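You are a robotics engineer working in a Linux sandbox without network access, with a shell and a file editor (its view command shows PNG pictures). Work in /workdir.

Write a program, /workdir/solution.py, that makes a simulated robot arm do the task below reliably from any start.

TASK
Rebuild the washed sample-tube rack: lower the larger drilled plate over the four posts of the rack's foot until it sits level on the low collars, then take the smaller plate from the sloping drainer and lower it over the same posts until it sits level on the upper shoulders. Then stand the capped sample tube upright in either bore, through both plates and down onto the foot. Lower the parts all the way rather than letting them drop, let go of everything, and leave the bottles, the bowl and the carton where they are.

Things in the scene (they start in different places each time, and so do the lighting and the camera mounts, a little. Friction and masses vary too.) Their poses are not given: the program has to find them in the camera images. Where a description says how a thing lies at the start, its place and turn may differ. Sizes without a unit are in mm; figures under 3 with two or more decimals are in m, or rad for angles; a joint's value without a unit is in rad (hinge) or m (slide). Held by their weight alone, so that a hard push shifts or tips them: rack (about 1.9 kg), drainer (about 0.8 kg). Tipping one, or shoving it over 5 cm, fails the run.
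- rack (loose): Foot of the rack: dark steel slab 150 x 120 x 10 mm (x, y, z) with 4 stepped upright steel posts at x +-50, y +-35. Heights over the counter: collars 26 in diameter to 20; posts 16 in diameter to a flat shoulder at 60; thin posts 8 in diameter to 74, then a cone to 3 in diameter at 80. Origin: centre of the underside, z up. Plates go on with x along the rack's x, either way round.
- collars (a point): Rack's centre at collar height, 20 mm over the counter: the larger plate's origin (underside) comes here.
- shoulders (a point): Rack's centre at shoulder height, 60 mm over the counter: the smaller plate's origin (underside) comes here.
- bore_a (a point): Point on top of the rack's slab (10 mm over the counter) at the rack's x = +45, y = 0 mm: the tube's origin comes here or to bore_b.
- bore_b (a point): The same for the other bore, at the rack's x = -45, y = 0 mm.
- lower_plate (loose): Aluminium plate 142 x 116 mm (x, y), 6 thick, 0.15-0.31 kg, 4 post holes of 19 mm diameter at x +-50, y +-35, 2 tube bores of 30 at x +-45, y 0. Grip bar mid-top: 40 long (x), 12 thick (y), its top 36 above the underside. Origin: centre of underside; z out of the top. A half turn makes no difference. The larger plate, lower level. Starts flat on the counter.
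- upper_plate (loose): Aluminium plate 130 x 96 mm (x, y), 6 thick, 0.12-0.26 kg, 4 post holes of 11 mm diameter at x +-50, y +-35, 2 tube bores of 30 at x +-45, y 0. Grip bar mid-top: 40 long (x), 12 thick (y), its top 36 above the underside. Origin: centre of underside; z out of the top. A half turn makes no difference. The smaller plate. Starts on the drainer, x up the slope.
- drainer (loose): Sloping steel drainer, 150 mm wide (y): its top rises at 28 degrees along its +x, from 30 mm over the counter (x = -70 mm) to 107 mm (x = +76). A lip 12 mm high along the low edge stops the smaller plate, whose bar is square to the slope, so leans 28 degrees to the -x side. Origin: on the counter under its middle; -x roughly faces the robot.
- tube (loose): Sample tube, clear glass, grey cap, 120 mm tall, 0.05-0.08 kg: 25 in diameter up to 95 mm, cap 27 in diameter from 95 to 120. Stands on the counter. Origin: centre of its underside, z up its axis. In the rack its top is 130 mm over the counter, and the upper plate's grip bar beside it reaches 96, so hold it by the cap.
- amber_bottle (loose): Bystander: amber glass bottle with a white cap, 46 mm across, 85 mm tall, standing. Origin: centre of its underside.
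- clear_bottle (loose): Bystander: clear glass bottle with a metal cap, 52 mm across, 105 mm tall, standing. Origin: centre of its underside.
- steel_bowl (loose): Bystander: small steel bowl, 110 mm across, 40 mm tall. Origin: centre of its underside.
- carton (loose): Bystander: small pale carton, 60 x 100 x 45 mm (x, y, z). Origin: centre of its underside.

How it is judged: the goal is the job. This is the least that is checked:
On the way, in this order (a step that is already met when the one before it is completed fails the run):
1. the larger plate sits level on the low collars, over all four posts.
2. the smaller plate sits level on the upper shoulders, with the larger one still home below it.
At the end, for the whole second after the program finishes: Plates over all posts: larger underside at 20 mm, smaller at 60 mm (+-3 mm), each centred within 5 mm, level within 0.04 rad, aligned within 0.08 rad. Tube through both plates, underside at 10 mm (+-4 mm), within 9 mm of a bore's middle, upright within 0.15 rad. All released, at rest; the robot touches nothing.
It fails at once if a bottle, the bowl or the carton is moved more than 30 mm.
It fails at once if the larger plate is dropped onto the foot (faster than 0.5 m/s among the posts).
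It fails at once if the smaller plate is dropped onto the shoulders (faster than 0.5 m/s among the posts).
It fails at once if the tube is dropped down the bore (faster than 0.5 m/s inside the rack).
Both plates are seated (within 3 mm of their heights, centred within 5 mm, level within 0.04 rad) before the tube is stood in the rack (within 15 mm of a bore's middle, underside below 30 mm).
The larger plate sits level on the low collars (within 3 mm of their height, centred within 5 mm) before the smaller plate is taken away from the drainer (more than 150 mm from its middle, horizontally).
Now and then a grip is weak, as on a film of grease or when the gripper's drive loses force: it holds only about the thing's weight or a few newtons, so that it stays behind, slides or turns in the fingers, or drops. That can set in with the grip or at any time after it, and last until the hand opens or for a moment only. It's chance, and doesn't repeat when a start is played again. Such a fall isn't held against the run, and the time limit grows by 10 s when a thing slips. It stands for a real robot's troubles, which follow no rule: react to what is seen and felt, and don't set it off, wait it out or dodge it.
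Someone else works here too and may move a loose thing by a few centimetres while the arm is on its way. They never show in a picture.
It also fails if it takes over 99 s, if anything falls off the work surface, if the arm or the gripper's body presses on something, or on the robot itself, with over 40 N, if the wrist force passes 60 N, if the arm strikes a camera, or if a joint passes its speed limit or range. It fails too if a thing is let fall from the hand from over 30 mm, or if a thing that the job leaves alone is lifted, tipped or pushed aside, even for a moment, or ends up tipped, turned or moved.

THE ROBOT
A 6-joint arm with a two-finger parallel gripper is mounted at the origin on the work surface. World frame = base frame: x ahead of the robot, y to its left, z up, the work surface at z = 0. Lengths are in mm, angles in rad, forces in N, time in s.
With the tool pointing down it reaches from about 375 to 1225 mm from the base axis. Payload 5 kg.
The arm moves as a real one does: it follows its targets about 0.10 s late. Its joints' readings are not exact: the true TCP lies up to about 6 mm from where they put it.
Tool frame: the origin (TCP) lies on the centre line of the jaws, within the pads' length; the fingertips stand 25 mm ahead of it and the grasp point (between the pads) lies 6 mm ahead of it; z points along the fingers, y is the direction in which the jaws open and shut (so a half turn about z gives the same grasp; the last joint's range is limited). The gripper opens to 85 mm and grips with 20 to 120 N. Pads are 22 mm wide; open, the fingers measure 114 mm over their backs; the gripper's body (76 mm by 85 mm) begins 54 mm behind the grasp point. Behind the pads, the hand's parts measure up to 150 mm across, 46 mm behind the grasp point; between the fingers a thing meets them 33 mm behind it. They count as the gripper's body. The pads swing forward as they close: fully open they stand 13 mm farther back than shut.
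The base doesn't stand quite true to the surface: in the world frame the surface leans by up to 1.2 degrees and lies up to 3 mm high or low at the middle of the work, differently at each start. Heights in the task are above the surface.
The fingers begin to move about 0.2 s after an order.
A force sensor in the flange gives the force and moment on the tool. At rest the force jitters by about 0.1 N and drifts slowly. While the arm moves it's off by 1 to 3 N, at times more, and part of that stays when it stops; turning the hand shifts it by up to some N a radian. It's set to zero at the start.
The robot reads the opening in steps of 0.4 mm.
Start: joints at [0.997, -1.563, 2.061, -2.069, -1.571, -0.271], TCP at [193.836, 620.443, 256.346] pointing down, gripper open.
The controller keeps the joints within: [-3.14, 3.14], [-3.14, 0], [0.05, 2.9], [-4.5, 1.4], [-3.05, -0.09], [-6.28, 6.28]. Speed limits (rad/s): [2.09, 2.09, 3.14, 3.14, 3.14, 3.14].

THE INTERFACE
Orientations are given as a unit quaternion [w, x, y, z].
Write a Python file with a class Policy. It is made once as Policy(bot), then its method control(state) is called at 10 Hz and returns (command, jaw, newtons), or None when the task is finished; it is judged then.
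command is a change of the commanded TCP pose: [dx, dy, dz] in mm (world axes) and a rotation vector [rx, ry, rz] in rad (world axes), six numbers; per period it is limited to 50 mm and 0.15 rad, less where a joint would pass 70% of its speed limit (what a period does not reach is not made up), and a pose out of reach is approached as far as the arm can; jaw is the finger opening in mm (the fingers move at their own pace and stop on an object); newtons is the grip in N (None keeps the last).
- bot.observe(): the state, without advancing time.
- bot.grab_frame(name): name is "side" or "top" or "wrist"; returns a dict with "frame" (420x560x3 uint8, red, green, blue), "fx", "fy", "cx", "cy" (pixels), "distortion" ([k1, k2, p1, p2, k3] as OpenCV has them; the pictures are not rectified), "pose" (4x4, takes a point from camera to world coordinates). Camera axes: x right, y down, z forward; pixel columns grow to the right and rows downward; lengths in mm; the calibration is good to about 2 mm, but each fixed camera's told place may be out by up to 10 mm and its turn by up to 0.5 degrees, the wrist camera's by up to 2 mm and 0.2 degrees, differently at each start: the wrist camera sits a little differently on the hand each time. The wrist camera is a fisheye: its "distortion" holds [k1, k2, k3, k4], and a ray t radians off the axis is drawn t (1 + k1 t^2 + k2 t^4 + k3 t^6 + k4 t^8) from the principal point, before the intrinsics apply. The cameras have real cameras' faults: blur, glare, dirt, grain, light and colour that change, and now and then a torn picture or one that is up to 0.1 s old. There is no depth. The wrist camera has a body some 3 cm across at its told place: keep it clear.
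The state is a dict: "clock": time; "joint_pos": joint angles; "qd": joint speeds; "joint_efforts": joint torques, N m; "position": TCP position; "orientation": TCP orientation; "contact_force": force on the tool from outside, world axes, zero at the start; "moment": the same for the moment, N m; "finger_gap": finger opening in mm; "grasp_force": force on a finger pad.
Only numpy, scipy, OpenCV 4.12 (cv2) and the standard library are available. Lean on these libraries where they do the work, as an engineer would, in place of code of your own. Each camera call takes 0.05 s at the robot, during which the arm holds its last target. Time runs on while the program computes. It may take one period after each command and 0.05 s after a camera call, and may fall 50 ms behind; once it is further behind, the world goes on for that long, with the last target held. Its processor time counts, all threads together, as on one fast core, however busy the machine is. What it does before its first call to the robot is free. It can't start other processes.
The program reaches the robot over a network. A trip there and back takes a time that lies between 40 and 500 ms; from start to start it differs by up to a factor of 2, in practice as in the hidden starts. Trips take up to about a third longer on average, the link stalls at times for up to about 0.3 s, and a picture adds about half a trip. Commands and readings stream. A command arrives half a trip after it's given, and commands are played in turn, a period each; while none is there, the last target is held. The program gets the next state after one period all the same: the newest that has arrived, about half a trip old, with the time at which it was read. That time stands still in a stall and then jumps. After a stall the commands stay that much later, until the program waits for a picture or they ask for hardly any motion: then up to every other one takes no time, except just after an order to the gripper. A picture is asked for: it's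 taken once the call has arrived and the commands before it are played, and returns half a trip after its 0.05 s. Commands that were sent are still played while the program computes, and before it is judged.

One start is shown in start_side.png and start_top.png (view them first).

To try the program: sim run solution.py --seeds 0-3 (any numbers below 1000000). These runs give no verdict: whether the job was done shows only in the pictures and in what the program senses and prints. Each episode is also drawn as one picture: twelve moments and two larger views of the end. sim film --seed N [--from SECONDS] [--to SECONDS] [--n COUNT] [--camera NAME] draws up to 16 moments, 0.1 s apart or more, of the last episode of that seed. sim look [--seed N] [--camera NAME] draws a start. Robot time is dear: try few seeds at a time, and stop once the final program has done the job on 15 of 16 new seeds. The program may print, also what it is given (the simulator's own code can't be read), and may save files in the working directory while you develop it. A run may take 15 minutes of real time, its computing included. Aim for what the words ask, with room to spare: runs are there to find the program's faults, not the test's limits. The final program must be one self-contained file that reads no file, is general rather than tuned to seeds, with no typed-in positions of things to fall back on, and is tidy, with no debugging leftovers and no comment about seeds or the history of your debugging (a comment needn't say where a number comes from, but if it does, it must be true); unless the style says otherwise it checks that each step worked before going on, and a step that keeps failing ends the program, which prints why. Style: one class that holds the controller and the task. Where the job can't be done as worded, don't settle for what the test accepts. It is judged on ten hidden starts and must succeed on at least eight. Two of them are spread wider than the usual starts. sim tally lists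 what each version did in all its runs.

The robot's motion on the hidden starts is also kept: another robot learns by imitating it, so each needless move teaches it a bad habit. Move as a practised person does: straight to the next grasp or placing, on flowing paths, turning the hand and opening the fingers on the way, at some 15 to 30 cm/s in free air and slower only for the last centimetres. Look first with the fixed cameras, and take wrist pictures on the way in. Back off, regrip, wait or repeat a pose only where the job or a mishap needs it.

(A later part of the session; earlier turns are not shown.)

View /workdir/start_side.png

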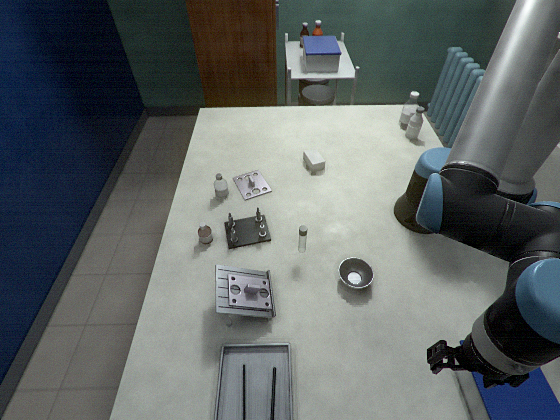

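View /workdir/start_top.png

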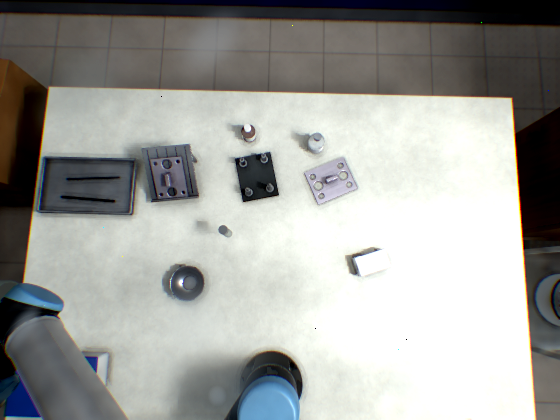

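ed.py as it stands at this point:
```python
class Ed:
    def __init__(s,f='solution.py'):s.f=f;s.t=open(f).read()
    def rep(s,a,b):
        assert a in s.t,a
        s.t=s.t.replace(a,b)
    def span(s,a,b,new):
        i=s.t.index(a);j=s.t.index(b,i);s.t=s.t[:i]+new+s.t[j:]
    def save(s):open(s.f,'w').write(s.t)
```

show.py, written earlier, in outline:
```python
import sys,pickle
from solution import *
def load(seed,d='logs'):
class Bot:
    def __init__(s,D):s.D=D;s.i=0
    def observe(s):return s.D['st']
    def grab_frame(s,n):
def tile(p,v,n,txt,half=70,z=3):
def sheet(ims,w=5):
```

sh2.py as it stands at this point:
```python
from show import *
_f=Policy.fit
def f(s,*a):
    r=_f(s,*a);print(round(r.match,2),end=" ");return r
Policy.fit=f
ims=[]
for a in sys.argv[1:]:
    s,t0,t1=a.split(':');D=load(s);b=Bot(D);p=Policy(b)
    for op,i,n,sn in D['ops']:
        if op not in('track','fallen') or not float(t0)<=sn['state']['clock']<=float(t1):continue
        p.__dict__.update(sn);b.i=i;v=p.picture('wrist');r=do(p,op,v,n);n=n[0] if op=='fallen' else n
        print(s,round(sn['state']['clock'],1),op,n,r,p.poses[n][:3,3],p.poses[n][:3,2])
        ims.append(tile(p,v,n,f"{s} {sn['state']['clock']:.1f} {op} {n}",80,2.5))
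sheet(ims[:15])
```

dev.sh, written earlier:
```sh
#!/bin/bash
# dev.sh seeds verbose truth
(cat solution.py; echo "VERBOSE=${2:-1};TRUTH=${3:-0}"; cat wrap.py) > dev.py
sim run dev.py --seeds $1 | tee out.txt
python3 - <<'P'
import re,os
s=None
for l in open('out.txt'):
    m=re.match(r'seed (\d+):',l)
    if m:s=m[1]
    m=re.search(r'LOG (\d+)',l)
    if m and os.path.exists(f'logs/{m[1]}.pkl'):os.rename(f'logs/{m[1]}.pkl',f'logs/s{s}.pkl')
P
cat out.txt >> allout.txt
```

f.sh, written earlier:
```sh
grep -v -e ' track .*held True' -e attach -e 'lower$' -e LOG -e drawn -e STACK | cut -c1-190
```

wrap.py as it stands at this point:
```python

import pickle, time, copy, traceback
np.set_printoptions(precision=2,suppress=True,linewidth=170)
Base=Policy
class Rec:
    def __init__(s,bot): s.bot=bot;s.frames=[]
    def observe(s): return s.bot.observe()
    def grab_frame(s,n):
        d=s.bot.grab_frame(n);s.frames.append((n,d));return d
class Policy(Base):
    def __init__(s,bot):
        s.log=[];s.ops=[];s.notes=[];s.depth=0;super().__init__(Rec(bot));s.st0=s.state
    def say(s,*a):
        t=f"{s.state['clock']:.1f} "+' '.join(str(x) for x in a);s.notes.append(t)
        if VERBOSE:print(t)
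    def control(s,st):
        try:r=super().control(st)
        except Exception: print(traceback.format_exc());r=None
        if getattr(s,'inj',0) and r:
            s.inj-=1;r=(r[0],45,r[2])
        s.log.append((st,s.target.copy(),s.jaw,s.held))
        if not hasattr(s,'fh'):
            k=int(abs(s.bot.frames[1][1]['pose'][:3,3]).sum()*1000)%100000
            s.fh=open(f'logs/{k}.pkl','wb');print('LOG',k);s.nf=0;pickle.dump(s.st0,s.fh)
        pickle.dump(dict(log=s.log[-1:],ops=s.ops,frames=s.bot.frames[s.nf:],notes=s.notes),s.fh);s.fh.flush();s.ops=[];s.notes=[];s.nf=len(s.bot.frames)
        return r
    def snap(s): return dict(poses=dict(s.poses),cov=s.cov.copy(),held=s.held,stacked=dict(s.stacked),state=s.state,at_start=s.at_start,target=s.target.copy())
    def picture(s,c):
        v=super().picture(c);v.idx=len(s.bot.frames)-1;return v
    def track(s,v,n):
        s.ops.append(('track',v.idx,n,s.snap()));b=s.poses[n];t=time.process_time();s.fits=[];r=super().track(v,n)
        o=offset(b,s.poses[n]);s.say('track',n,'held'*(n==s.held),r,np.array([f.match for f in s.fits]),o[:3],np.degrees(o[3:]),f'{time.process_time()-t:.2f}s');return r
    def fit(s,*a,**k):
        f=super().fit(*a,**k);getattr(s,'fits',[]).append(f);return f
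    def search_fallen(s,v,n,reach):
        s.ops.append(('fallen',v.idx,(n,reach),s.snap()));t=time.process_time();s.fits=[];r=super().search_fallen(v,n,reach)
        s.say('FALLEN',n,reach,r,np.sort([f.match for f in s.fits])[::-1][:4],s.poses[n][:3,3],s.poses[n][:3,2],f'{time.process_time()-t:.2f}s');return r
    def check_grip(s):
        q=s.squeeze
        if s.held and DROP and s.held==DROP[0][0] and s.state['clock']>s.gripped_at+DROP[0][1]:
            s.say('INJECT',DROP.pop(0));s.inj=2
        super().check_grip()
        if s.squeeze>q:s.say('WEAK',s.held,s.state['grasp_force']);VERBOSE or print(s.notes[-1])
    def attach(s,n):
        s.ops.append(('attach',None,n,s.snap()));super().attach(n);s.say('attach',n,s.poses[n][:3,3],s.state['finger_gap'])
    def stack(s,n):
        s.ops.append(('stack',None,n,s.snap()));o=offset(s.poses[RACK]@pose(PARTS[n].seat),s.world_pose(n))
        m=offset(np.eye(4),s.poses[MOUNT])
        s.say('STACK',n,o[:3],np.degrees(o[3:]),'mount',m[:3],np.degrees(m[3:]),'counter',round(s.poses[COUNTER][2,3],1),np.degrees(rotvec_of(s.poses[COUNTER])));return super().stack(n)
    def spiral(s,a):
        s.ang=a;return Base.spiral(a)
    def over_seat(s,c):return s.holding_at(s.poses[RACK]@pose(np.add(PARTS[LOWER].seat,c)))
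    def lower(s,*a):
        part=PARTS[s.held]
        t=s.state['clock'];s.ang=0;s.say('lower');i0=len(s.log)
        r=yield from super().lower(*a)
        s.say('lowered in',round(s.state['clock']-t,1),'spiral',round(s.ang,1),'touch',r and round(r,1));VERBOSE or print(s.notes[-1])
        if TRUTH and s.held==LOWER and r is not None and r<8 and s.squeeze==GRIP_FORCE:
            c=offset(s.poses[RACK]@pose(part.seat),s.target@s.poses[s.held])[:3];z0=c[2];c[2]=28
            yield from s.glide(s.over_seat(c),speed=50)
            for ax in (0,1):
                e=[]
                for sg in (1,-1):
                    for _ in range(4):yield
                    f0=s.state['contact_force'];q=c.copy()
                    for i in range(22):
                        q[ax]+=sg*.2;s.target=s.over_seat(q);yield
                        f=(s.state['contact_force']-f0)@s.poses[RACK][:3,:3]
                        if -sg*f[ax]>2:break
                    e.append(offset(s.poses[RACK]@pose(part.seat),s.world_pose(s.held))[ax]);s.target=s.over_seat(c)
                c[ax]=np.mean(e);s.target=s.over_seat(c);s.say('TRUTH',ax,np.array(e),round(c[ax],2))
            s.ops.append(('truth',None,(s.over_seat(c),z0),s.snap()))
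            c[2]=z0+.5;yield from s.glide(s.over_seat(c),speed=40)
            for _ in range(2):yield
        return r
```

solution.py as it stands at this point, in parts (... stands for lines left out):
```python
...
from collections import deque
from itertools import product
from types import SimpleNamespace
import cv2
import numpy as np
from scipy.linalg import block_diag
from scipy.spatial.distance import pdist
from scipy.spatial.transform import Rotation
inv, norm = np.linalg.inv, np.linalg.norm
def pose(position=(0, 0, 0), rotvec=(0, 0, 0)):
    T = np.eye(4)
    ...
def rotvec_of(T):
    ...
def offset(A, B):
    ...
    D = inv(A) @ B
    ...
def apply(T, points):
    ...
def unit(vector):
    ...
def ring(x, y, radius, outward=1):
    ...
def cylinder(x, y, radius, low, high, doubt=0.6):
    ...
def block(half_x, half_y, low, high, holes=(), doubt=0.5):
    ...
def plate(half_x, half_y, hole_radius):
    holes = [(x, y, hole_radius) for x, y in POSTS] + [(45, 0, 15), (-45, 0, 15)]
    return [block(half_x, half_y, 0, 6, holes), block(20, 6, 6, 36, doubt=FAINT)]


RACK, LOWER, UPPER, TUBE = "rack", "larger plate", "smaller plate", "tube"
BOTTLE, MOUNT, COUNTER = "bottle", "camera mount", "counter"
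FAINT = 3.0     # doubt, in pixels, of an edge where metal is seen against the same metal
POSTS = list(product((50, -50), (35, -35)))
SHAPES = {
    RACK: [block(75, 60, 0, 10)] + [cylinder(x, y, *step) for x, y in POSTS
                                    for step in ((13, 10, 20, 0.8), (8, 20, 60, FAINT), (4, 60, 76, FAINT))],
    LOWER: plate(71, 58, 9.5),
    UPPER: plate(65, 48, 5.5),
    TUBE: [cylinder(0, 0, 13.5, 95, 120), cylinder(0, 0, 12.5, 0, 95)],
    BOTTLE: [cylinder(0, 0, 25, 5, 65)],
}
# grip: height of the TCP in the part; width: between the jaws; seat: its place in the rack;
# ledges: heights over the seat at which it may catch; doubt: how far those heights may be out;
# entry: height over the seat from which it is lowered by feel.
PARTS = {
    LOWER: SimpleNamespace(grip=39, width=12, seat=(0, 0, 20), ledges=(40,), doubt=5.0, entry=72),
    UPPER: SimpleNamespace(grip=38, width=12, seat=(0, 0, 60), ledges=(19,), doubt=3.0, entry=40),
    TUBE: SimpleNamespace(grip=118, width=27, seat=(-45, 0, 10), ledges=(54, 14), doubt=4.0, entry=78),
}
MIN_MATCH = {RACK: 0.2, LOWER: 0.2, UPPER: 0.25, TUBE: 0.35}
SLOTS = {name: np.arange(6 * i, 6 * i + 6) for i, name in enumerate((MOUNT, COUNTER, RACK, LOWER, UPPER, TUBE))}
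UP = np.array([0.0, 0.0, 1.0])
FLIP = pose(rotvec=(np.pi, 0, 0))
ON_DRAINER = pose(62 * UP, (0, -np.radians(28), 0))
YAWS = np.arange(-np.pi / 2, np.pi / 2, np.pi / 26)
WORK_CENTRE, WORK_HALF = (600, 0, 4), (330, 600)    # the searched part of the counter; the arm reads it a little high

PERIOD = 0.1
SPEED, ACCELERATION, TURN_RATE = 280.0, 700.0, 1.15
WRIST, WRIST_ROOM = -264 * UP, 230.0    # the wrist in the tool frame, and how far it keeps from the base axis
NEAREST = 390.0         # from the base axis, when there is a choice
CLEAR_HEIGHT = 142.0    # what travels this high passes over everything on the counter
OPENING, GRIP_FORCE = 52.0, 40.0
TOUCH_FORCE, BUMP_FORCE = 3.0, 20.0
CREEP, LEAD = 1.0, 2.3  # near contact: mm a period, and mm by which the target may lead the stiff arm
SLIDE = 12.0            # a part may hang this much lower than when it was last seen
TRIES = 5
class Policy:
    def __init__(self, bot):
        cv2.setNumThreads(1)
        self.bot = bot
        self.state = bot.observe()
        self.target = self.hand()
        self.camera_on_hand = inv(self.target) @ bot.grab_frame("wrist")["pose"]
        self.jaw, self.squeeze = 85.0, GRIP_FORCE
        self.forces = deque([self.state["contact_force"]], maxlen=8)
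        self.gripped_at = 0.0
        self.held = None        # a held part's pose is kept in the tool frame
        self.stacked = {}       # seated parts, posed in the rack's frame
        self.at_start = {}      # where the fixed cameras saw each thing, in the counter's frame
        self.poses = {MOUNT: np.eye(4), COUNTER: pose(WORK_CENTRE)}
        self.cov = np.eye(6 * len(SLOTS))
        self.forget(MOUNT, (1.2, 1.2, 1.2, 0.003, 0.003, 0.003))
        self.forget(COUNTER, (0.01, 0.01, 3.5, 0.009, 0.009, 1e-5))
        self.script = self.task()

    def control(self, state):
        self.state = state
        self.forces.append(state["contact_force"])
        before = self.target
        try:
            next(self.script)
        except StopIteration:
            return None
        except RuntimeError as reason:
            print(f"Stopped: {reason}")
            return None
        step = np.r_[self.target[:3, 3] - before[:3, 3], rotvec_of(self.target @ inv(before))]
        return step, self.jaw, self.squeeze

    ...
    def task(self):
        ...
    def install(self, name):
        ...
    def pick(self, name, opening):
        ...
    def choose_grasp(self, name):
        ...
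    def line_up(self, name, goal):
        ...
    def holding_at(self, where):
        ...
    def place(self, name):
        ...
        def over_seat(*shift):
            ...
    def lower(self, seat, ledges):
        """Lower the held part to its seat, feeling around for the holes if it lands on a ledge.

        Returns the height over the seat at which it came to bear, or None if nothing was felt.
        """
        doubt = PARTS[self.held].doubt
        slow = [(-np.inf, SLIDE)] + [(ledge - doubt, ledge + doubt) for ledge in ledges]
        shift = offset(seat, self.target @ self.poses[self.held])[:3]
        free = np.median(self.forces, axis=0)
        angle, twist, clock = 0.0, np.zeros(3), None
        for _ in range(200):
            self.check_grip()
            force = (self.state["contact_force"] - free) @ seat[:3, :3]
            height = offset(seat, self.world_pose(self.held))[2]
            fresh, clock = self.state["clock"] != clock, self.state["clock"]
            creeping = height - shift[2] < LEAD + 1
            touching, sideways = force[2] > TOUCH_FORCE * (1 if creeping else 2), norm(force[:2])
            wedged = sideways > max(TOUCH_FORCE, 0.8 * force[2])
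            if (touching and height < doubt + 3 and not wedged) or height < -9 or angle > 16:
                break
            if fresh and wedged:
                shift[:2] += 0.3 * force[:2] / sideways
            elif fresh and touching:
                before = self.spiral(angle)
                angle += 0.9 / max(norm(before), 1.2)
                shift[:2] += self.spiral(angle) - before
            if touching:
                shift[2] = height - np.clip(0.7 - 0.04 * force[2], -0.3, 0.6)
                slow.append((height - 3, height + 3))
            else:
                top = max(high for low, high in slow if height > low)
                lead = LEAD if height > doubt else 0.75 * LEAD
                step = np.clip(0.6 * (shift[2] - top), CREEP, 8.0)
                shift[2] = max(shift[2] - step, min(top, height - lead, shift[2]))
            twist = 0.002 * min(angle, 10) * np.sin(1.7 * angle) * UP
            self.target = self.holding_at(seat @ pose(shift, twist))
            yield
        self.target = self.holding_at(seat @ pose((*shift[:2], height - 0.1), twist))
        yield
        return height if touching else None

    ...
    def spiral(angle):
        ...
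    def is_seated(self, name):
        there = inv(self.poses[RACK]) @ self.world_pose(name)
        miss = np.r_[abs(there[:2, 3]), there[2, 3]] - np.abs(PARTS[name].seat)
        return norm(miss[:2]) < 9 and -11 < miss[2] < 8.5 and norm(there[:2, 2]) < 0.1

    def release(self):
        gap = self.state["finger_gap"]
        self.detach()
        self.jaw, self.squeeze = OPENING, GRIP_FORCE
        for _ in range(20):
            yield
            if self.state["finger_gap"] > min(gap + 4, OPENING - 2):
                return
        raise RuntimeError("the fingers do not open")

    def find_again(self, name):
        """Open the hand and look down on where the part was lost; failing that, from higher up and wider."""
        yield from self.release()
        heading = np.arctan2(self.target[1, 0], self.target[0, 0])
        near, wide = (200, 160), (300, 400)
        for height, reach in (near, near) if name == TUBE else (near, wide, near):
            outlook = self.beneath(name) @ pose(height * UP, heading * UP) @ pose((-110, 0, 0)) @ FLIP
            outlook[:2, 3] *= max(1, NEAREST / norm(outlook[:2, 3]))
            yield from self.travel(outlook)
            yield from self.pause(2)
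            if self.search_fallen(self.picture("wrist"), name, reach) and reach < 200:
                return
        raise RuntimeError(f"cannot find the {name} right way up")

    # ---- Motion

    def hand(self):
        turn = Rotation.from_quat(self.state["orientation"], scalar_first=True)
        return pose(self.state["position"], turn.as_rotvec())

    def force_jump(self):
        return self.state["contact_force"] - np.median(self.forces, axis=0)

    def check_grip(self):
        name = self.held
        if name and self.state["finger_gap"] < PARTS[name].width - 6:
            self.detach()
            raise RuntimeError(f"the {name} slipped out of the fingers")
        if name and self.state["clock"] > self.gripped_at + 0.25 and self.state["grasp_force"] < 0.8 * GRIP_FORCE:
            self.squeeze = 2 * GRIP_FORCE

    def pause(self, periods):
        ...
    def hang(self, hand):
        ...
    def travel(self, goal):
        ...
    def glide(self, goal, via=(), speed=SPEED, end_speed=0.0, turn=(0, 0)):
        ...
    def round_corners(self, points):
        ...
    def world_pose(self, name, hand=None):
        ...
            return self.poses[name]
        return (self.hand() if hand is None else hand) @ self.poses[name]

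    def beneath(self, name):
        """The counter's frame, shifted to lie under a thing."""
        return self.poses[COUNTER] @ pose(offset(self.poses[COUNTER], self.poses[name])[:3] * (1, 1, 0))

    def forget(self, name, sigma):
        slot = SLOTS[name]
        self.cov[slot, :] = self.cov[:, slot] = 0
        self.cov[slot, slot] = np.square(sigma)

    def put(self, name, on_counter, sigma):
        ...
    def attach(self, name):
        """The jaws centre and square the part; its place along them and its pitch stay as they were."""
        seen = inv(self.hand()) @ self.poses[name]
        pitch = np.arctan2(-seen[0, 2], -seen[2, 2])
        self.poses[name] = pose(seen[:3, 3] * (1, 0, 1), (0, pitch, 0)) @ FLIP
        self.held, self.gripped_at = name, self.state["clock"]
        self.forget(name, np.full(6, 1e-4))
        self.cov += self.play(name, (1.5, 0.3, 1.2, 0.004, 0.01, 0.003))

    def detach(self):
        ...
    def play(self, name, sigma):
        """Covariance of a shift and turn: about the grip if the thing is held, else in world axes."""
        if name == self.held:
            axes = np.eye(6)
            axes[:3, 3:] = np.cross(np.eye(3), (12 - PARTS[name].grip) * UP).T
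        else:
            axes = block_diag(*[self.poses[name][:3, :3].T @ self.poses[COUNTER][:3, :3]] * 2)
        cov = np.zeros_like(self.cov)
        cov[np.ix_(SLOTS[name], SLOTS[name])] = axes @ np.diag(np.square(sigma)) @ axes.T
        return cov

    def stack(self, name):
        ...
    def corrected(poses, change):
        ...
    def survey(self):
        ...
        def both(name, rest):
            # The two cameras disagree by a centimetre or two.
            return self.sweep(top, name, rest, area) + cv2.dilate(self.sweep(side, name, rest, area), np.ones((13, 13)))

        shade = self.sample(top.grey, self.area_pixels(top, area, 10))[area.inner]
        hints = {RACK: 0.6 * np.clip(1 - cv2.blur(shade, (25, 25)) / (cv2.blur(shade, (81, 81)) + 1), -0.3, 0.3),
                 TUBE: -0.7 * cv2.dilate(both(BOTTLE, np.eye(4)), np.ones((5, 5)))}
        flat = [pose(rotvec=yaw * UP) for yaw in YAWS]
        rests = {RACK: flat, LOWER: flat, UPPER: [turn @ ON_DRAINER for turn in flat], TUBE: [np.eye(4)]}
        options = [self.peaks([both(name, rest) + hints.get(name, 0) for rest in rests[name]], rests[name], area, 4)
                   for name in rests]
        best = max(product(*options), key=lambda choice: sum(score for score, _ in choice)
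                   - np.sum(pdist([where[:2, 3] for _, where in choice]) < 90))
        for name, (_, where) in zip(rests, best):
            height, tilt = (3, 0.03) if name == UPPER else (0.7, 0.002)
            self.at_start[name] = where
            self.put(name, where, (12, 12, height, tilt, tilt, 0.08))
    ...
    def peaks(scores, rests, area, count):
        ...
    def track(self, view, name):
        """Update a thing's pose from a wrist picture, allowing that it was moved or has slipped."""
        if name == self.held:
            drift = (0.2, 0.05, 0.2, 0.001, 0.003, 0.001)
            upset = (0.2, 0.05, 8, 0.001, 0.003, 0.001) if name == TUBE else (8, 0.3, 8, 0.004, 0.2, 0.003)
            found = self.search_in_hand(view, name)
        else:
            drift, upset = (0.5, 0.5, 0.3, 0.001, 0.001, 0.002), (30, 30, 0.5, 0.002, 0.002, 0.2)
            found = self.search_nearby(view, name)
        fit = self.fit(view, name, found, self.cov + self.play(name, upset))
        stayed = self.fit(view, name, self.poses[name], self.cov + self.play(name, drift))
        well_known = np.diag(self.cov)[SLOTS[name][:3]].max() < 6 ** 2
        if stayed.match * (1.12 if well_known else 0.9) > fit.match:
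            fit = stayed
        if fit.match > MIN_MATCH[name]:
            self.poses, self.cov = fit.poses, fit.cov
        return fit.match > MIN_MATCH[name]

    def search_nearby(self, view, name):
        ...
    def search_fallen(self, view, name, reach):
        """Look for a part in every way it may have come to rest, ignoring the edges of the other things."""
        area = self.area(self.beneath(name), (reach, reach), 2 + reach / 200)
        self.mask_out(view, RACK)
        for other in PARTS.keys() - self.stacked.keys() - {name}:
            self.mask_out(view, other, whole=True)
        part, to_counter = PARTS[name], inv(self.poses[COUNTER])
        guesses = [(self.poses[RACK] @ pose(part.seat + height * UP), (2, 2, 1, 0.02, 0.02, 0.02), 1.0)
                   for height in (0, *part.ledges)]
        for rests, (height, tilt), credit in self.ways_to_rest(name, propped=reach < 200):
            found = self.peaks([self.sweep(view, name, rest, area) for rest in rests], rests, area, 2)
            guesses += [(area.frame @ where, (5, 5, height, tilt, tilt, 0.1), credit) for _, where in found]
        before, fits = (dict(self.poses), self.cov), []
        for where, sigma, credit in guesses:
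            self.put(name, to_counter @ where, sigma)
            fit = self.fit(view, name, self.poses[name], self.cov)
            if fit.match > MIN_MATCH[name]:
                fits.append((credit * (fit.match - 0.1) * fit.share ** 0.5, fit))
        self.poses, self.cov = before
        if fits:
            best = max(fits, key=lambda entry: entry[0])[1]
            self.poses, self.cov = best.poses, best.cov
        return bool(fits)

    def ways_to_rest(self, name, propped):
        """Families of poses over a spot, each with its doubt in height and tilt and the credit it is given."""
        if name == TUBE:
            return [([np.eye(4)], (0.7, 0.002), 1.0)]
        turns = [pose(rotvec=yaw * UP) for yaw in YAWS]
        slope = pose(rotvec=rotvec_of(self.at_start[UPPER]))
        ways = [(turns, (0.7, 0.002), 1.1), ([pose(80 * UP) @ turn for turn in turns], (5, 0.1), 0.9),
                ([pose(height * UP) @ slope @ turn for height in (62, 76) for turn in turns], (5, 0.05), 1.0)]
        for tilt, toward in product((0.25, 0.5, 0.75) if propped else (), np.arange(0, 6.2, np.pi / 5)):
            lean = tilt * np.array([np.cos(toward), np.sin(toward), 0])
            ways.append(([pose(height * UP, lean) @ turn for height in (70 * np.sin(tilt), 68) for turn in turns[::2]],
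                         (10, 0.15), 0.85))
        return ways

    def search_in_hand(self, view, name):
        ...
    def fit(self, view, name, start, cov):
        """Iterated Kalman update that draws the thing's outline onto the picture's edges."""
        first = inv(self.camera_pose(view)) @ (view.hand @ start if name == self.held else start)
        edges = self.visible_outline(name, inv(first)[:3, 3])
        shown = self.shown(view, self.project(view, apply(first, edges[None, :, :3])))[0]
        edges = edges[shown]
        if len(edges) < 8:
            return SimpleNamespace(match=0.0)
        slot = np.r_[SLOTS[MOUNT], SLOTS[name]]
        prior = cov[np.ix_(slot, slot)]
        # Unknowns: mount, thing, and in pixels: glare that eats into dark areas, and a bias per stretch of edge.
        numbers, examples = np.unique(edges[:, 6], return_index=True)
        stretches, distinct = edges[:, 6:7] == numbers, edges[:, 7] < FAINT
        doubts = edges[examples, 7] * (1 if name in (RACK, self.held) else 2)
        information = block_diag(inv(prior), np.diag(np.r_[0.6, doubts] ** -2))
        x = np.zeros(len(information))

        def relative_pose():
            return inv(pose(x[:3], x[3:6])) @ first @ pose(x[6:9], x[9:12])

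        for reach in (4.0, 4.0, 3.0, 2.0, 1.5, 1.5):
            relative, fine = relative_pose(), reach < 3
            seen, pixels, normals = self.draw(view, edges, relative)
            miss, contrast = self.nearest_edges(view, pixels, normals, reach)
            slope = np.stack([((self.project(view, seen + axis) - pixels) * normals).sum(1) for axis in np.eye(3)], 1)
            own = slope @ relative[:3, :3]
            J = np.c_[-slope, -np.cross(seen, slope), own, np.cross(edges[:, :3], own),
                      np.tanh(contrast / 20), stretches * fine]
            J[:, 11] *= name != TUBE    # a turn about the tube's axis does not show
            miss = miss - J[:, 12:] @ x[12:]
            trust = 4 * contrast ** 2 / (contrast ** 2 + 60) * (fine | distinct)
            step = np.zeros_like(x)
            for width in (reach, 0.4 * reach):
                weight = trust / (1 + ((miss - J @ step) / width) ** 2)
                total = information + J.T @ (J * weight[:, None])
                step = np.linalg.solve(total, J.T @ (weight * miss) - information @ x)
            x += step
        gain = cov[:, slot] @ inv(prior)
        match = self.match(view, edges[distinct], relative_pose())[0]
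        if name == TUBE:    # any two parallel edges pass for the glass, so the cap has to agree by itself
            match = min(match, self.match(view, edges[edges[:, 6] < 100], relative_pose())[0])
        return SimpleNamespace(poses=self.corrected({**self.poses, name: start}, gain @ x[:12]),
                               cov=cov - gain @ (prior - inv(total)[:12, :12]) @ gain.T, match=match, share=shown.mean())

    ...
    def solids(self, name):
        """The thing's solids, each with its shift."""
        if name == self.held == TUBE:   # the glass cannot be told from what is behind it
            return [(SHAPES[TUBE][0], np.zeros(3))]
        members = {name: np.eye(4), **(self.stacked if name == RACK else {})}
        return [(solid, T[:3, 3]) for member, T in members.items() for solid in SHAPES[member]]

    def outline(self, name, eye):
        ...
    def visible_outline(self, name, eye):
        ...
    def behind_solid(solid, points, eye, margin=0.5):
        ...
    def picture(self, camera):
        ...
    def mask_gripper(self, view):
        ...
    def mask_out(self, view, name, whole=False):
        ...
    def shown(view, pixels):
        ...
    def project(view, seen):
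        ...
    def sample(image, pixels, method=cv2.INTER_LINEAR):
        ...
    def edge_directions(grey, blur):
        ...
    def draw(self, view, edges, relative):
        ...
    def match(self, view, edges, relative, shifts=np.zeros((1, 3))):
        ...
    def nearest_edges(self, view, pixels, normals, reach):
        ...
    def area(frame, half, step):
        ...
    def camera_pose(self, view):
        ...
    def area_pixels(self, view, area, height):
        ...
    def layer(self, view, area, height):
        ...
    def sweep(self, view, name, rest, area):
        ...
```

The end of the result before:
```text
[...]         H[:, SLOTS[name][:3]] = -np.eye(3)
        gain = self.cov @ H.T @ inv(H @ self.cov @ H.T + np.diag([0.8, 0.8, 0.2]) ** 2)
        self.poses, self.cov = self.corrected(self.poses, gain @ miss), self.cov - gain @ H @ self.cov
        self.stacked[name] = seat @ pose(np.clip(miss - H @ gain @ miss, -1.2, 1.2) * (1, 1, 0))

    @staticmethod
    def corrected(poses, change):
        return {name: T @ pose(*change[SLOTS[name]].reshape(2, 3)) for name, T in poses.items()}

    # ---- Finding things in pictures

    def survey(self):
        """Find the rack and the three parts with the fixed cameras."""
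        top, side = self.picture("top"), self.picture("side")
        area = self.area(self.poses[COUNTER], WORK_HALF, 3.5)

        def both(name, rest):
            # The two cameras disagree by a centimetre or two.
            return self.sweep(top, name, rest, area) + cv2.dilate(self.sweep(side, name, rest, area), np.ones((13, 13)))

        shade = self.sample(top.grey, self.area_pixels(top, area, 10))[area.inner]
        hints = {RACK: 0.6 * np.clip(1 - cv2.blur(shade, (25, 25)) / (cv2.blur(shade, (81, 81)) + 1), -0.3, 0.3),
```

```bash
cd /workdir; python3 - <<'E'
from ed import Ed
e=Ed()
e.rep("        return step, self.jaw, self.squeeze","""        step /= max(1.0, norm(step[:3]) / MAX_STEP, norm(step[3:]) / MAX_TURN)
        self.target = pose(before[:3, 3] + step[:3], rotvec_of(pose(rotvec=step[3:]) @ before))
        return step, self.jaw, self.squeeze""")
e.rep("PERIOD = 0.1\n","PERIOD, MAX_STEP, MAX_TURN = 0.1, 35.0, 0.14\n")
e.rep('''            self.detach()
            raise RuntimeError(f"the {name} slipped''','''            self.detach()
            self.target = pose(max(self.state["position"][2] - self.target[2, 3], 0) * UP) @ self.target
            raise RuntimeError(f"the {name} slipped''')
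e.rep("    def check_grip(self):\n",'    def check_grip(self):\n        """Stop descending if the part is gone; squeeze harder if the grip weakens."""\n')
e.rep("@ gain.T, match=match, share","@ gain.T,\n                               match=match, share")
e.rep("NEAREST = 390.0         # from the base axis, when there is a choice","NEAREST = 390.0         # a search is made from at least this far off the base axis")
e.rep("else in world axes.","else in the counter's axes.")
e.save()
e=Ed('wrap.py')
e.rep("        if s.held and DROP and s.held==DROP[0][0] and s.state","""        if s.held and DROP and s.held==DROP[0][0] and len(DROP[0])==3:
            o=offset(s.poses[RACK]@pose(PARTS[s.held].seat),s.world_pose(s.held))
            if norm(o[:2])<10 and o[2]<DROP[0][1]:
                d=DROP.pop(0);s.say('INJECT',d);s.target=pose((d[2],d[2]/2,0))@s.hand();s.detach();raise RuntimeError('injected')
        elif s.held and DROP and s.held==DROP[0][0] and s.state""")
e.save()
E
./dev.sh 31 1 0 "(LOWER,8,0),(UPPER,8,0),(TUBE,8,0)" | sh f.sh | grep -v ' track '; ./dev.sh 34 1 0 "(LOWER,84,11),(UPPER,50,9)" | sh f.sh
```

```text
seed 31: ran (55.95 s, 4.33 s of it while the program computed)
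  peaks (forces smoothed over 0.04 s; joint_speed as a share of its limit): {'wrist_N': 18.72, 'joint_speed': 0.54}; upsets: ['lower_plate was moved 18 mm at 3.1 s']
  printed:
    5.8 WEAK larger plate 7.7552492916584015
    At 6.0 s: the larger plate slipped out of the fingers
    7.6 FALLEN larger plate 160 True [0.32 0.32 0.31 0.31] [533.53 159.17  22.29] [-0.19  0.15  0.97] 1.21s
    18.7 INJECT ('larger plate', 8, 0)
    At 18.7 s: injected
    20.4 FALLEN larger plate 160 True [0.54 0.39 0.33 0.32] [ 656.09 -159.7    30.75] [-0.01 -0.    1.  ] 1.22s
    24.8 WEAK smaller plate 10.490886569023132
    At 25.0 s: the smaller plate slipped out of the fingers
    26.4 FALLEN smaller plate 160 True [0.26 0.26 0.25 0.25] [ 462.45 -207.68   72.44] [-0.34 -0.15  0.93] 1.10s
    41.5 lowered in 8.9 spiral 16.2 touch 9.0
    53.4 lowered in 5.9 spiral 0 touch -2.3
    The rack is rebuilt and the tube stands in it.
1 run
seed 34: ran (54.89 s, 2.9 s of it while the program computed)
  peaks (forces smoothed over 0.04 s; joint_speed as a share of its limit): {'wrist_N': 16.2, 'joint_speed': 0.44}
  printed:
    5.1 track larger plate  True [0.47 0.46] [ 3.89 -4.97 -1.54] [ 0.21 -0.29 -1.87] 0.03s
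    6.0 track larger plate  True [0.45 0.45] [ 0.83 -0.06 -0.2 ] [-0.01  0.27  0.14] 0.03s
    8.5 track rack  True [0.56 0.56] [5.95 5.88 2.07] [ 0.3  -0.03 -2.28] 0.04s
    9.8 INJECT ('larger plate', 84, 11)
    At 9.8 s: injected
    11.3 FALLEN larger plate 160 True [0.49 0.49 0.48 0.47] [504.75  51.15  83.66] [-0.11 -0.09  0.99] 1.25s
    13.7 track larger plate  True [0.53 0.54] [0.6  1.3  2.21] [-2.02  2.06 -0.06] 0.03s
    14.6 track larger plate  True [0.52 0.53] [ 0.54  0.64 -0.76] [-0.36  1.31  0.14] 0.03s
    17.4 track rack  True [0.43 0.47] [-0.34  0.8   0.05] [-0.13 -0.23 -0.3 ] 0.04s
    22.8 lowered in 4.2 spiral 0 touch 1.5
    25.3 track smaller plate  True [0.61 0.46] [ 5.27  6.95 -8.01] [2.17 0.84 1.9 ] 0.03s
    26.3 track smaller plate  True [0.64 0.63] [-0.28  0.13 -0.22] [-1.04 -0.86 -0.11] 0.03s
    28.6 track rack  True [0.51 0.52] [-0.36  0.02 -0.63] [-0.24 -0.19  0.11] 0.05s
    29.8 INJECT ('smaller plate', 50, 9)
    At 29.8 s: injected
    31.3 FALLEN smaller plate 160 True [0.4  0.37 0.37 0.36] [502.41  54.87  84.45] [-0.14 -0.07  0.99] 1.15s
    33.6 track smaller plate  True [0.52 0.52] [0.64 1.2  2.27] [-1.68  4.49 -0.49] 0.03s
    34.5 track smaller plate  True [0.41 0.43] [ 1.31  0.57 -0.42] [-0.34  1.35  0.06] 0.03s
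    37.2 track rack  True [0.48 0.48] [-0.25 -0.02 -0.63] [-0.26 -0.16  0.09] 0.04s
    41.8 lowered in 3.5 spiral 0 touch 2.1
    43.3 track tube  True [0.6  0.61] [ 3.94  9.38 -0.1 ] [ 0.05 -0.   -0.  ] 0.02s
    44.3 track tube  True [0.59 0.59] [ 0.13 -0.12 -0.65] [-0.04  0.06  0.  ] 0.02s
    46.2 track rack  True [0.48 0.48] [ 0.3   0.13 -0.14] [-0.04 -0.02 -0.02] 0.06s
    52.4 lowered in 5.6 spiral 0 touch -3.1
    The rack is rebuilt and the tube stands in it.
1 run
```

```bash
cd /workdir; python3 -c "
from show import *
for n in load(31)['notes']:print(n[:150])" | sed -n '3,40p'; python3 sh2.py 31:7:12 31:26:48 >/dev/null; sim film --seed 31 --from 54 --to 56 --n 1 --camera side
```

View /workdir/m.png

```text
5.5 attach larger plate [ 0.75  0.   36.93] 11.036
5.8 WEAK larger plate 7.7552492916584015
7.6 FALLEN larger plate 160 True [0.32 0.32 0.31 0.31] [533.53 159.17  22.29] [-0.19  0.15  0.97] 1.21s
10.2 track larger plate  True [0.37 0.37] [ 0.48  0.32 -8.02] [4.46 4.71 0.79] 0.03s
11.3 track larger plate  True [0.34 0.36] [ 1.02  0.96 -0.7 ] [0.56 1.27 0.01] 0.03s
11.7 attach larger plate [ 0.82  0.   39.82] 11.036
13.6 track larger plate held True [0.64 0.63] [ 0.44 -0.03 -4.28] [0.01 1.88 0.03] 0.02s
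13.6 track rack  True [0.47 0.46] [-5.71 -3.24  2.6 ] [-0.25 -0.32 -1.83] 0.04s
14.8 lower
18.7 INJECT ('larger plate', 8, 0)
20.4 FALLEN larger plate 160 True [0.54 0.39 0.33 0.32] [ 656.09 -159.7    30.75] [-0.01 -0.    1.  ] 1.22s
23.1 track smaller plate  True [0.38 0.37] [-7.95  2.3   1.85] [ 0.   -2.19 -2.38] 0.03s
24.0 track smaller plate  True [0.46 0.46] [-0.82 -0.    0.11] [-0.91  0.37 -0.04] 0.03s
24.5 attach smaller plate [-0.91  0.   37.95] 11.036
24.8 WEAK smaller plate 10.490886569023132
26.4 FALLEN smaller plate 160 True [0.26 0.26 0.25 0.25] [ 462.45 -207.68   72.44] [-0.34 -0.15  0.93] 1.10s
28.7 track smaller plate  True [0.2  0.27] [ 1.13 -0.48  0.29] [-2.27 -1.73  0.7 ] 0.03s
29.6 track smaller plate  True [0.39 0.4 ] [0.07 0.14 0.32] [-0.19 -0.79  0.22] 0.03s
30.0 attach smaller plate [-0.27  0.   37.92] 11.036
31.4 track smaller plate held True [0.39 0.36] [ 0.5  -0.73 -0.56] [-0.17 -0.79 -0.07] 0.02s
31.4 track rack  True [0.45 0.46] [-0.75 -1.18 -0.99] [ 0.11 -0.08  0.08] 0.04s
32.6 lower
41.5 lowered in 8.9 spiral 16.2 touch 9.0
41.5 track smaller plate held True [0.51 0.46] [-1.17  0.01 -0.93] [ 0.06  0.27 -0.14] 0.02s
41.5 STACK smaller plate [-5.92  1.91  7.7 ] [0.08 0.23 0.86] mount [-1.42  0.92 -3.49] [-0.02  0.02  0.02] counter 11.6 [ 0.72 -0.25 -0.  ]
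43.8 track tube  True [0.59 0.59] [-5.77  0.65 -0.2 ] [-0.08  0.03  0.  ] 0.02s
44.7 track tube  True [0.57 0.57] [-0.01 -0.06 -0.89] [ 0.01 -0.03 -0.  ] 0.02s
45.1 attach tube [ -0.14   0.   118.99] 25.276
46.9 track tube held True [0.39 0.28] [-1.45 -0.04 -3.48] [-0.    0.08 -0.  ] 0.00s
46.9 track rack  True [0.5  0.48] [-2.96  0.13 -0.41] [ 0.03 -0.34  0.53] 0.05s
47.5 lower
53.4 lowered in 5.9 spiral 0 touch -2.3
53.4 STACK tube [ 1.1  -0.45 -2.27] [-0.05 -0.12  0.01] mount [-1.41  0.94 -4.45] [ 0.05 -0.04 -0.2 ] counter 13.7 [ 0.35 -0.81 -0.01]
picture: /workdir/pics/part_2_31.png
```

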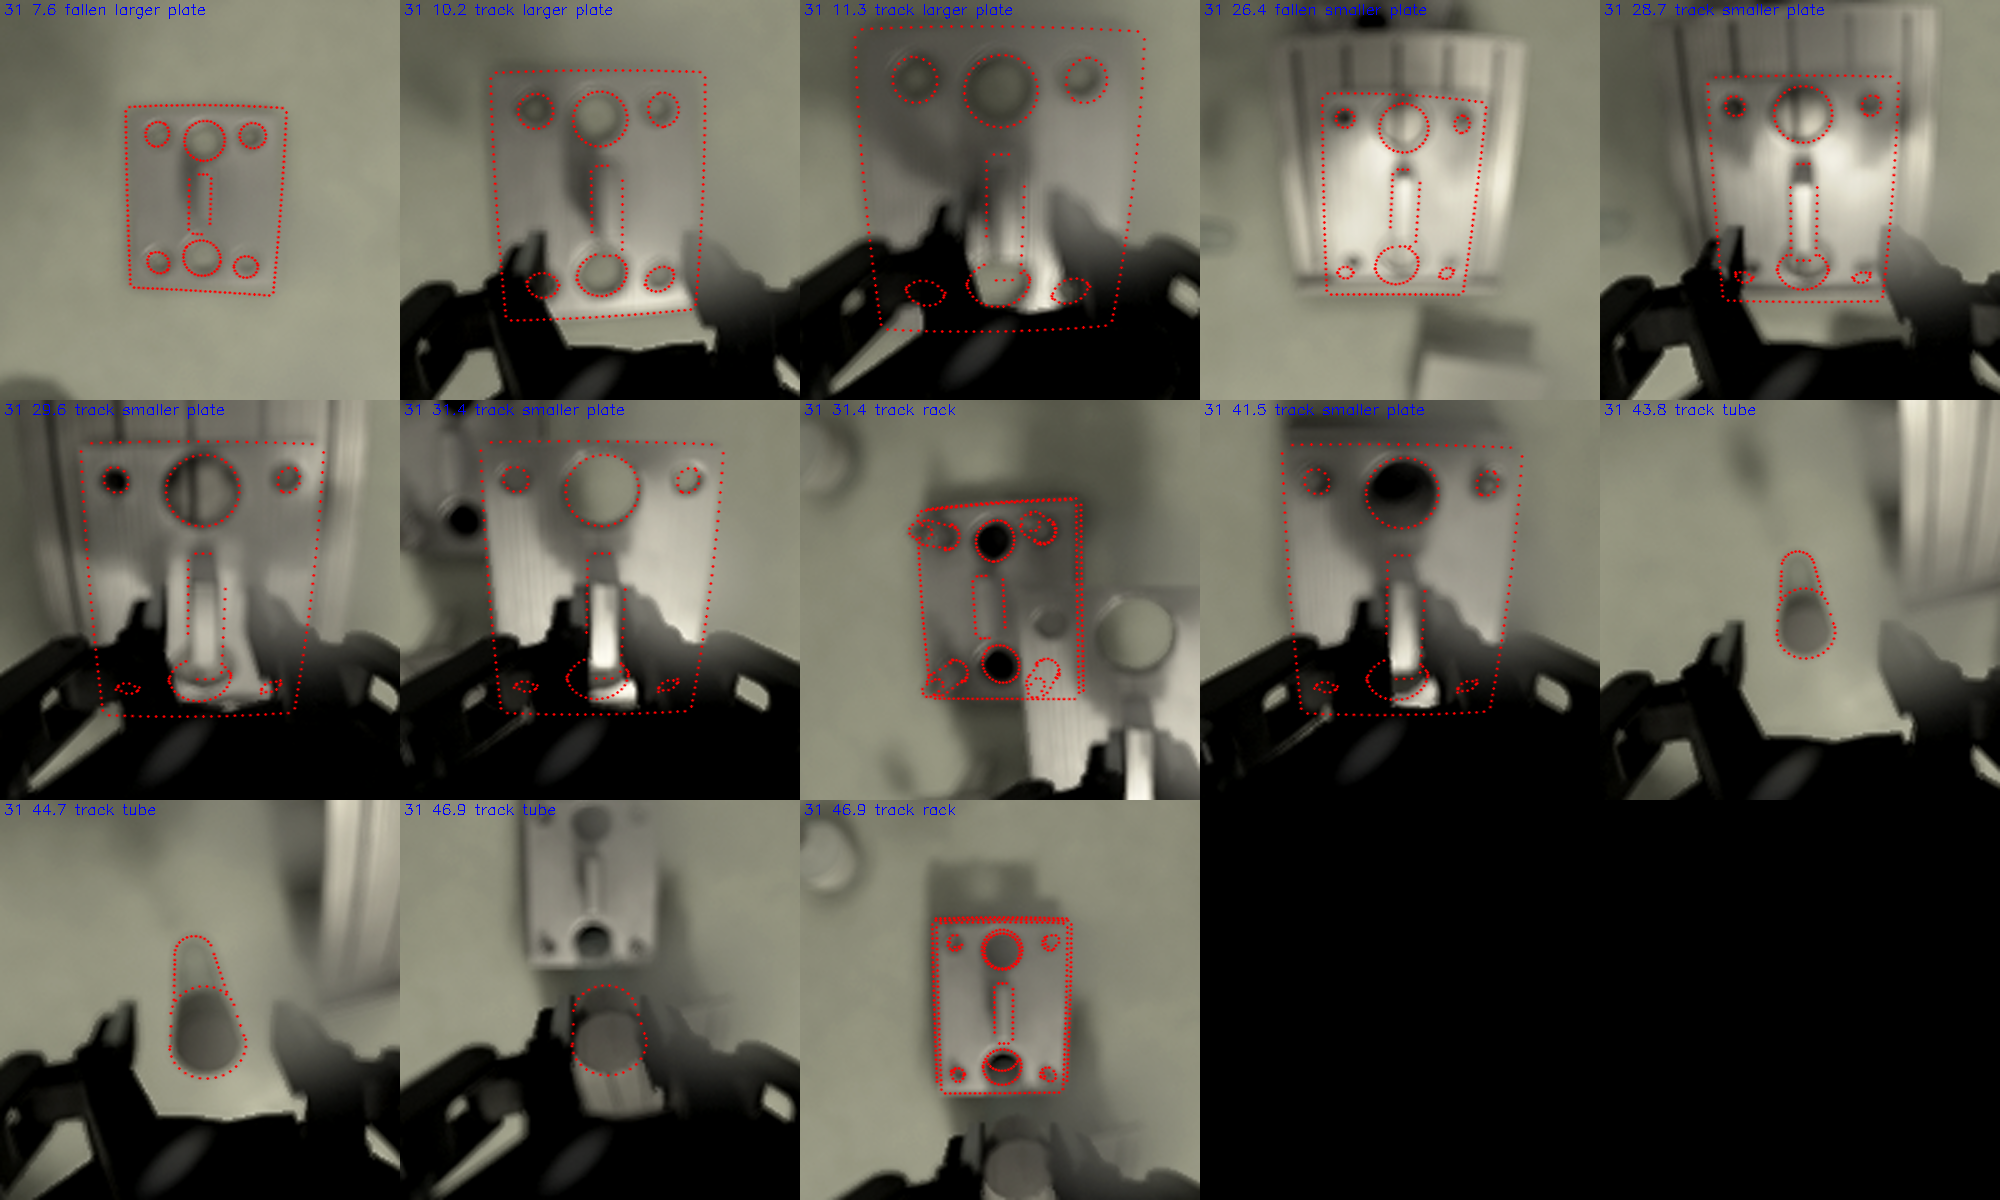

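```bash
cd /workdir; python3 - <<'E'
from ed import Ed
e=Ed()
e.rep("ledges=(40,), doubt=5.0","ledges=(41,), doubt=6.0")
e.rep("height < doubt + 3 and not wedged","height < HOME * min(ledges) and not wedged")
e.rep("-11 < miss[2] < 8.5 and","-11 < miss[2] < HOME * min(PARTS[name].ledges) and")
e.rep("TRIES = 5","HOME = 0.55             # below this share of its lowest ledge, only the seat can stop a part\nTRIES = 5")
e.rep("        self.at_start = {}      # where the fixed cameras saw each thing, in the counter's frame\n","        self.taken_from = {}    # where each part lay when it was first gripped\n")
e.rep("            self.at_start[name] = where\n","")
e.rep("        seen = inv(self.hand()) @ self.poses[name]\n","        self.taken_from.setdefault(name, self.poses[name])\n        seen = inv(self.hand()) @ self.poses[name]\n")
e.span("        slope = pose(rotvec=rotvec_of(self.at_start","        for tilt, toward",'''        drainer = offset(self.poses[COUNTER], self.taken_from.get(UPPER, self.poses[UPPER]))
        ways = [(turns, (1.5, 0.005), 1.4),
                ([pose(drainer[2] * UP, drainer[3:]) @ turn for turn in turns], (2, 0.02), 1.4),
                ([pose(80 * UP) @ turn for turn in turns], (5, 0.1), 0.9)]
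''')
e.save()
e=Ed('wrap.py');e.rep("at_start=s.at_start","taken_from=dict(s.taken_from)");e.save()
E
cat > tfa.py <<'E'
from show import *
for s in (31,34,1020,1021,1023):
    D=load(s);b=Bot(D);p=Policy(b)
    for op,i,n,sn in D['ops']:
        if op=='attach':p.taken_from.setdefault(n,sn['poses'][n])
        if op=='fallen' and n[0]!=TUBE:
            p.__dict__.update(sn);b.i=i;r=p.search_fallen(p.picture('wrist'),*n);print(s,n,r,p.poses[n[0]][:3,3],p.poses[n[0]][:3,2],p.is_seated(n[0]))
E
python3 tfa.py; ./dev.sh 36 1 0 "(UPPER,8,0),(TUBE,8,0)" | sh f.sh | grep -v ' track '; awk 'length>120{print FILENAME": "FNR}' solution.py
```

```text
31 ('larger plate', 160) True [536.95 156.7    9.72] [ 0.   -0.01  1.  ] False
31 ('larger plate', 160) True [ 656.09 -159.7    30.75] [-0.01 -0.    1.  ] True
31 ('smaller plate', 160) True [ 467.17 -209.32   67.78] [-0.49 -0.11  0.87] False
34 ('larger plate', 160) True [504.7   51.63  77.23] [-0.32 -0.13  0.94] False
34 ('smaller plate', 160) True [503.16  57.48  75.59] [-0.35 -0.23  0.91] False
1020 ('larger plate', 160) True [ 440.81 -302.25    9.74] [0.   0.01 1.  ] False
1020 ('larger plate', 160) True [ 550.83 -211.92   11.15] [-0.    0.01  1.  ] False
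1020 ('smaller plate', 160) True [371.29 218.38  60.04] [-0.48 -0.08  0.87] False
1020 ('smaller plate', 160) True [364.61 225.    30.17] [-0.4  -0.05  0.92] False
1021 ('smaller plate', 160) True [630.54  88.77   3.73] [-0.01  0.02  1.  ] False
1023 ('smaller plate', 160) True [ 650.98 -283.18   75.5 ] [-0.5   0.01  0.87] False
seed 36: ran (44.77 s, 1.68 s of it while the program computed)
  peaks (forces smoothed over 0.04 s; joint_speed as a share of its limit): {'wrist_N': 22.97, 'joint_speed': 0.47}
  printed:
    13.4 lowered in 4.8 spiral 0.8 touch -0.9
    21.5 INJECT ('smaller plate', 8, 0)
    At 21.5 s: injected
    23.2 FALLEN smaller plate 160 True [0.38 0.29 0.25 0.24] [499.51 -97.26  67.13] [-0.01  0.    1.  ] 1.04s
    32.6 INJECT ('tube', 8, 0)
    At 32.6 s: injected
    34.0 FALLEN tube 160 True [0.42 0.39 0.15 0.09] [453.11 -94.14  30.83] [-0.  0.  1.] 0.02s
    At 35.5 s: cannot make out the tube
    36.6 FALLEN tube 160 True [0.42 0.41 0.14 0.11] [453.24 -94.13  30.8 ] [-0.  0.  1.] 0.02s
    At 38.1 s: cannot make out the tube
    39.2 FALLEN tube 160 True [0.43 0.36 0.17 0.11] [453.21 -94.19  30.79] [-0. -0.  1.] 0.02s
    At 40.7 s: cannot make out the tube
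    41.8 FALLEN tube 160 True [0.37 0.35 0.15 0.11] [453.37 -94.13  30.76] [-0.  0.  1.] 0.02s
    At 43.3 s: cannot make out the tube
    Stopped: the tube could not be put in place in 5 tries
1 run
```

```bash
cd /workdir; python3 - <<'E'
from ed import Ed
e=Ed()
e.rep('''name, reach) and reach < 200:
                return
''','''name, reach) and reach < 200:
                if name != TUBE or not self.tube_in_rack():
                    return
                # How deep the tube stands in the bore shows only from a second angle.
                yield from self.glide(outlook @ pose((110, 0, 20)))
                yield from self.pause(2)
                if self.accept(TUBE, self.fit(self.picture("wrist"), TUBE, self.poses[TUBE], self.cov)):
                    return
''')
e.rep('''            fit = stayed
        if fit.match''','''            fit = stayed
        return self.accept(name, fit)

    def accept(self, name, fit):
        if fit.match''')
e.rep('''    def forget(''','''    def tube_in_rack(self):
        return norm(offset(self.poses[RACK], self.poses[TUBE])[:2]) < 65

    def forget(''')
e.rep("if name == self.held == TUBE:   #","if name == TUBE and (self.held == TUBE or self.tube_in_rack()):   #")
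e.span("        guesses = [(self.poses[RACK]","        for rests, (height","""        sigma = (4, 4, 8, 0.02, 0.02, 0.02) if name == TUBE else (2, 2, 1, 0.02, 0.02, 0.02)
        guesses = [(self.poses[RACK] @ pose(part.seat + height * UP), sigma, 1.0) for height in (0, *part.ledges)]
        source = self.taken_from.get(name, self.poses[name])
""")
e.rep('''            if fit.match > MIN_MATCH[name]:
                fits''','''            if norm(where[:3, 3] - source[:3, 3]) < 45 and norm(where[:3, 2] - source[:3, 2]) < 0.05:
                credit = 1.4    # it fell back where it came from
            if fit.match > MIN_MATCH[name]:
                fits''')
e.rep("(2, 0.02), 1.4),","(2, 0.02), 0.85),")
e.span("        if fits:\n","    def ways_to_rest","        return bool(fits) and self.accept(name, max(fits, key=lambda entry: entry[0])[1])\n\n")
e.save()
E
python3 tfa.py | cut -c1-110; ./dev.sh 36 1 0 "(TUBE,8,0)" | sh f.sh | grep -v ' track .*plate';  awk 'length>120{print FILENAME": "FNR}' solution.py
```

```text
31 ('larger plate', 160) True [536.95 156.7    9.72] [ 0.   -0.01  1.  ] False
31 ('larger plate', 160) True [ 656.09 -159.7    30.75] [-0.01 -0.    1.  ] True
31 ('smaller plate', 160) True [ 467.17 -209.32   67.78] [-0.49 -0.11  0.87] False
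34 ('larger plate', 160) True [505.1   51.4   84.45] [-0.06 -0.06  1.  ] False
34 ('smaller plate', 160) True [502.85  54.75  88.9 ] [ 0.01 -0.11  0.99] False
1020 ('larger plate', 160) True [ 440.81 -302.25    9.74] [0.   0.01 1.  ] False
1020 ('larger plate', 160) True [ 550.83 -211.92   11.15] [-0.    0.01  1.  ] False
1020 ('smaller plate', 160) True [363.83 221.89  53.84] [ 0.3  -0.14  0.94] False
1020 ('smaller plate', 160) True [364.61 225.    30.17] [-0.4  -0.05  0.92] False
1021 ('smaller plate', 160) True [630.54  88.77   3.73] [-0.01  0.02  1.  ] False
1023 ('smaller plate', 160) True [ 650.98 -283.18   75.5 ] [-0.5   0.01  0.87] False
seed 36: ran (2.23 s, 0.48 s of it while the program computed)
  peaks (forces smoothed over 0.04 s; joint_speed as a share of its limit): {'wrist_N': 0.02, 'joint_speed': 0.0}
  printed:
    Traceback (most recent call last):
      File "/workdir/dev.py", line 857, in control
        try:r=super().control(st)
              ~~~~~~~~~~~~~~~^^^^
      File "/workdir/dev.py", line 138, in control
        next(self.script)
        ~~~~^^^^^^^^^^^^^
      File "/workdir/dev.py", line 152, in task
        self.survey()
        ~~~~~~~~~~~^^
      File "/workdir/dev.py", line 499, in survey
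        options = [self.peaks([both(name, rest) + hints.get(name, 0) for rest in rests[name]], rests[name], area, 4)
                               ~~~~^^^^^^^^^^^^
      File "/workdir/dev.py", line 492, in both
        return self.sweep(top, name, rest, area) + cv2.dilate(self.sweep(side, name, rest, area), np.ones((13, 13)))
               ~~~~~~~~~~^^^^^^^^^^^^^^^^^^^^^^^
      File "/workdir/dev.py", line 823, in sweep
        edges = self.outline(name, apply(inv(rest), eye))
      File "/workdir/dev.py", line 658, in outline
        for number, (solid, shift) in enumerate(self.solids(name)):
                                                ~~~~~~~~~~~^^^^^^
      File "/workdir/dev.py", line 650, in solids
        if name == TUBE and (self.held == TUBE or self.tube_in_rack()):   # the glass cannot be told from what is behind it
                                                  ~~~~~~~~~~~~~~~~~^^
      File "/workdir/dev.py", line 424, in tube_in_rack
        return norm(offset(self.poses[RACK], self.poses[TUBE])[:2]) < 65
                           ~~~~~~~~~~^^^^^^
    KeyError: 'rack'
    
1 run
solution.py: 650
```

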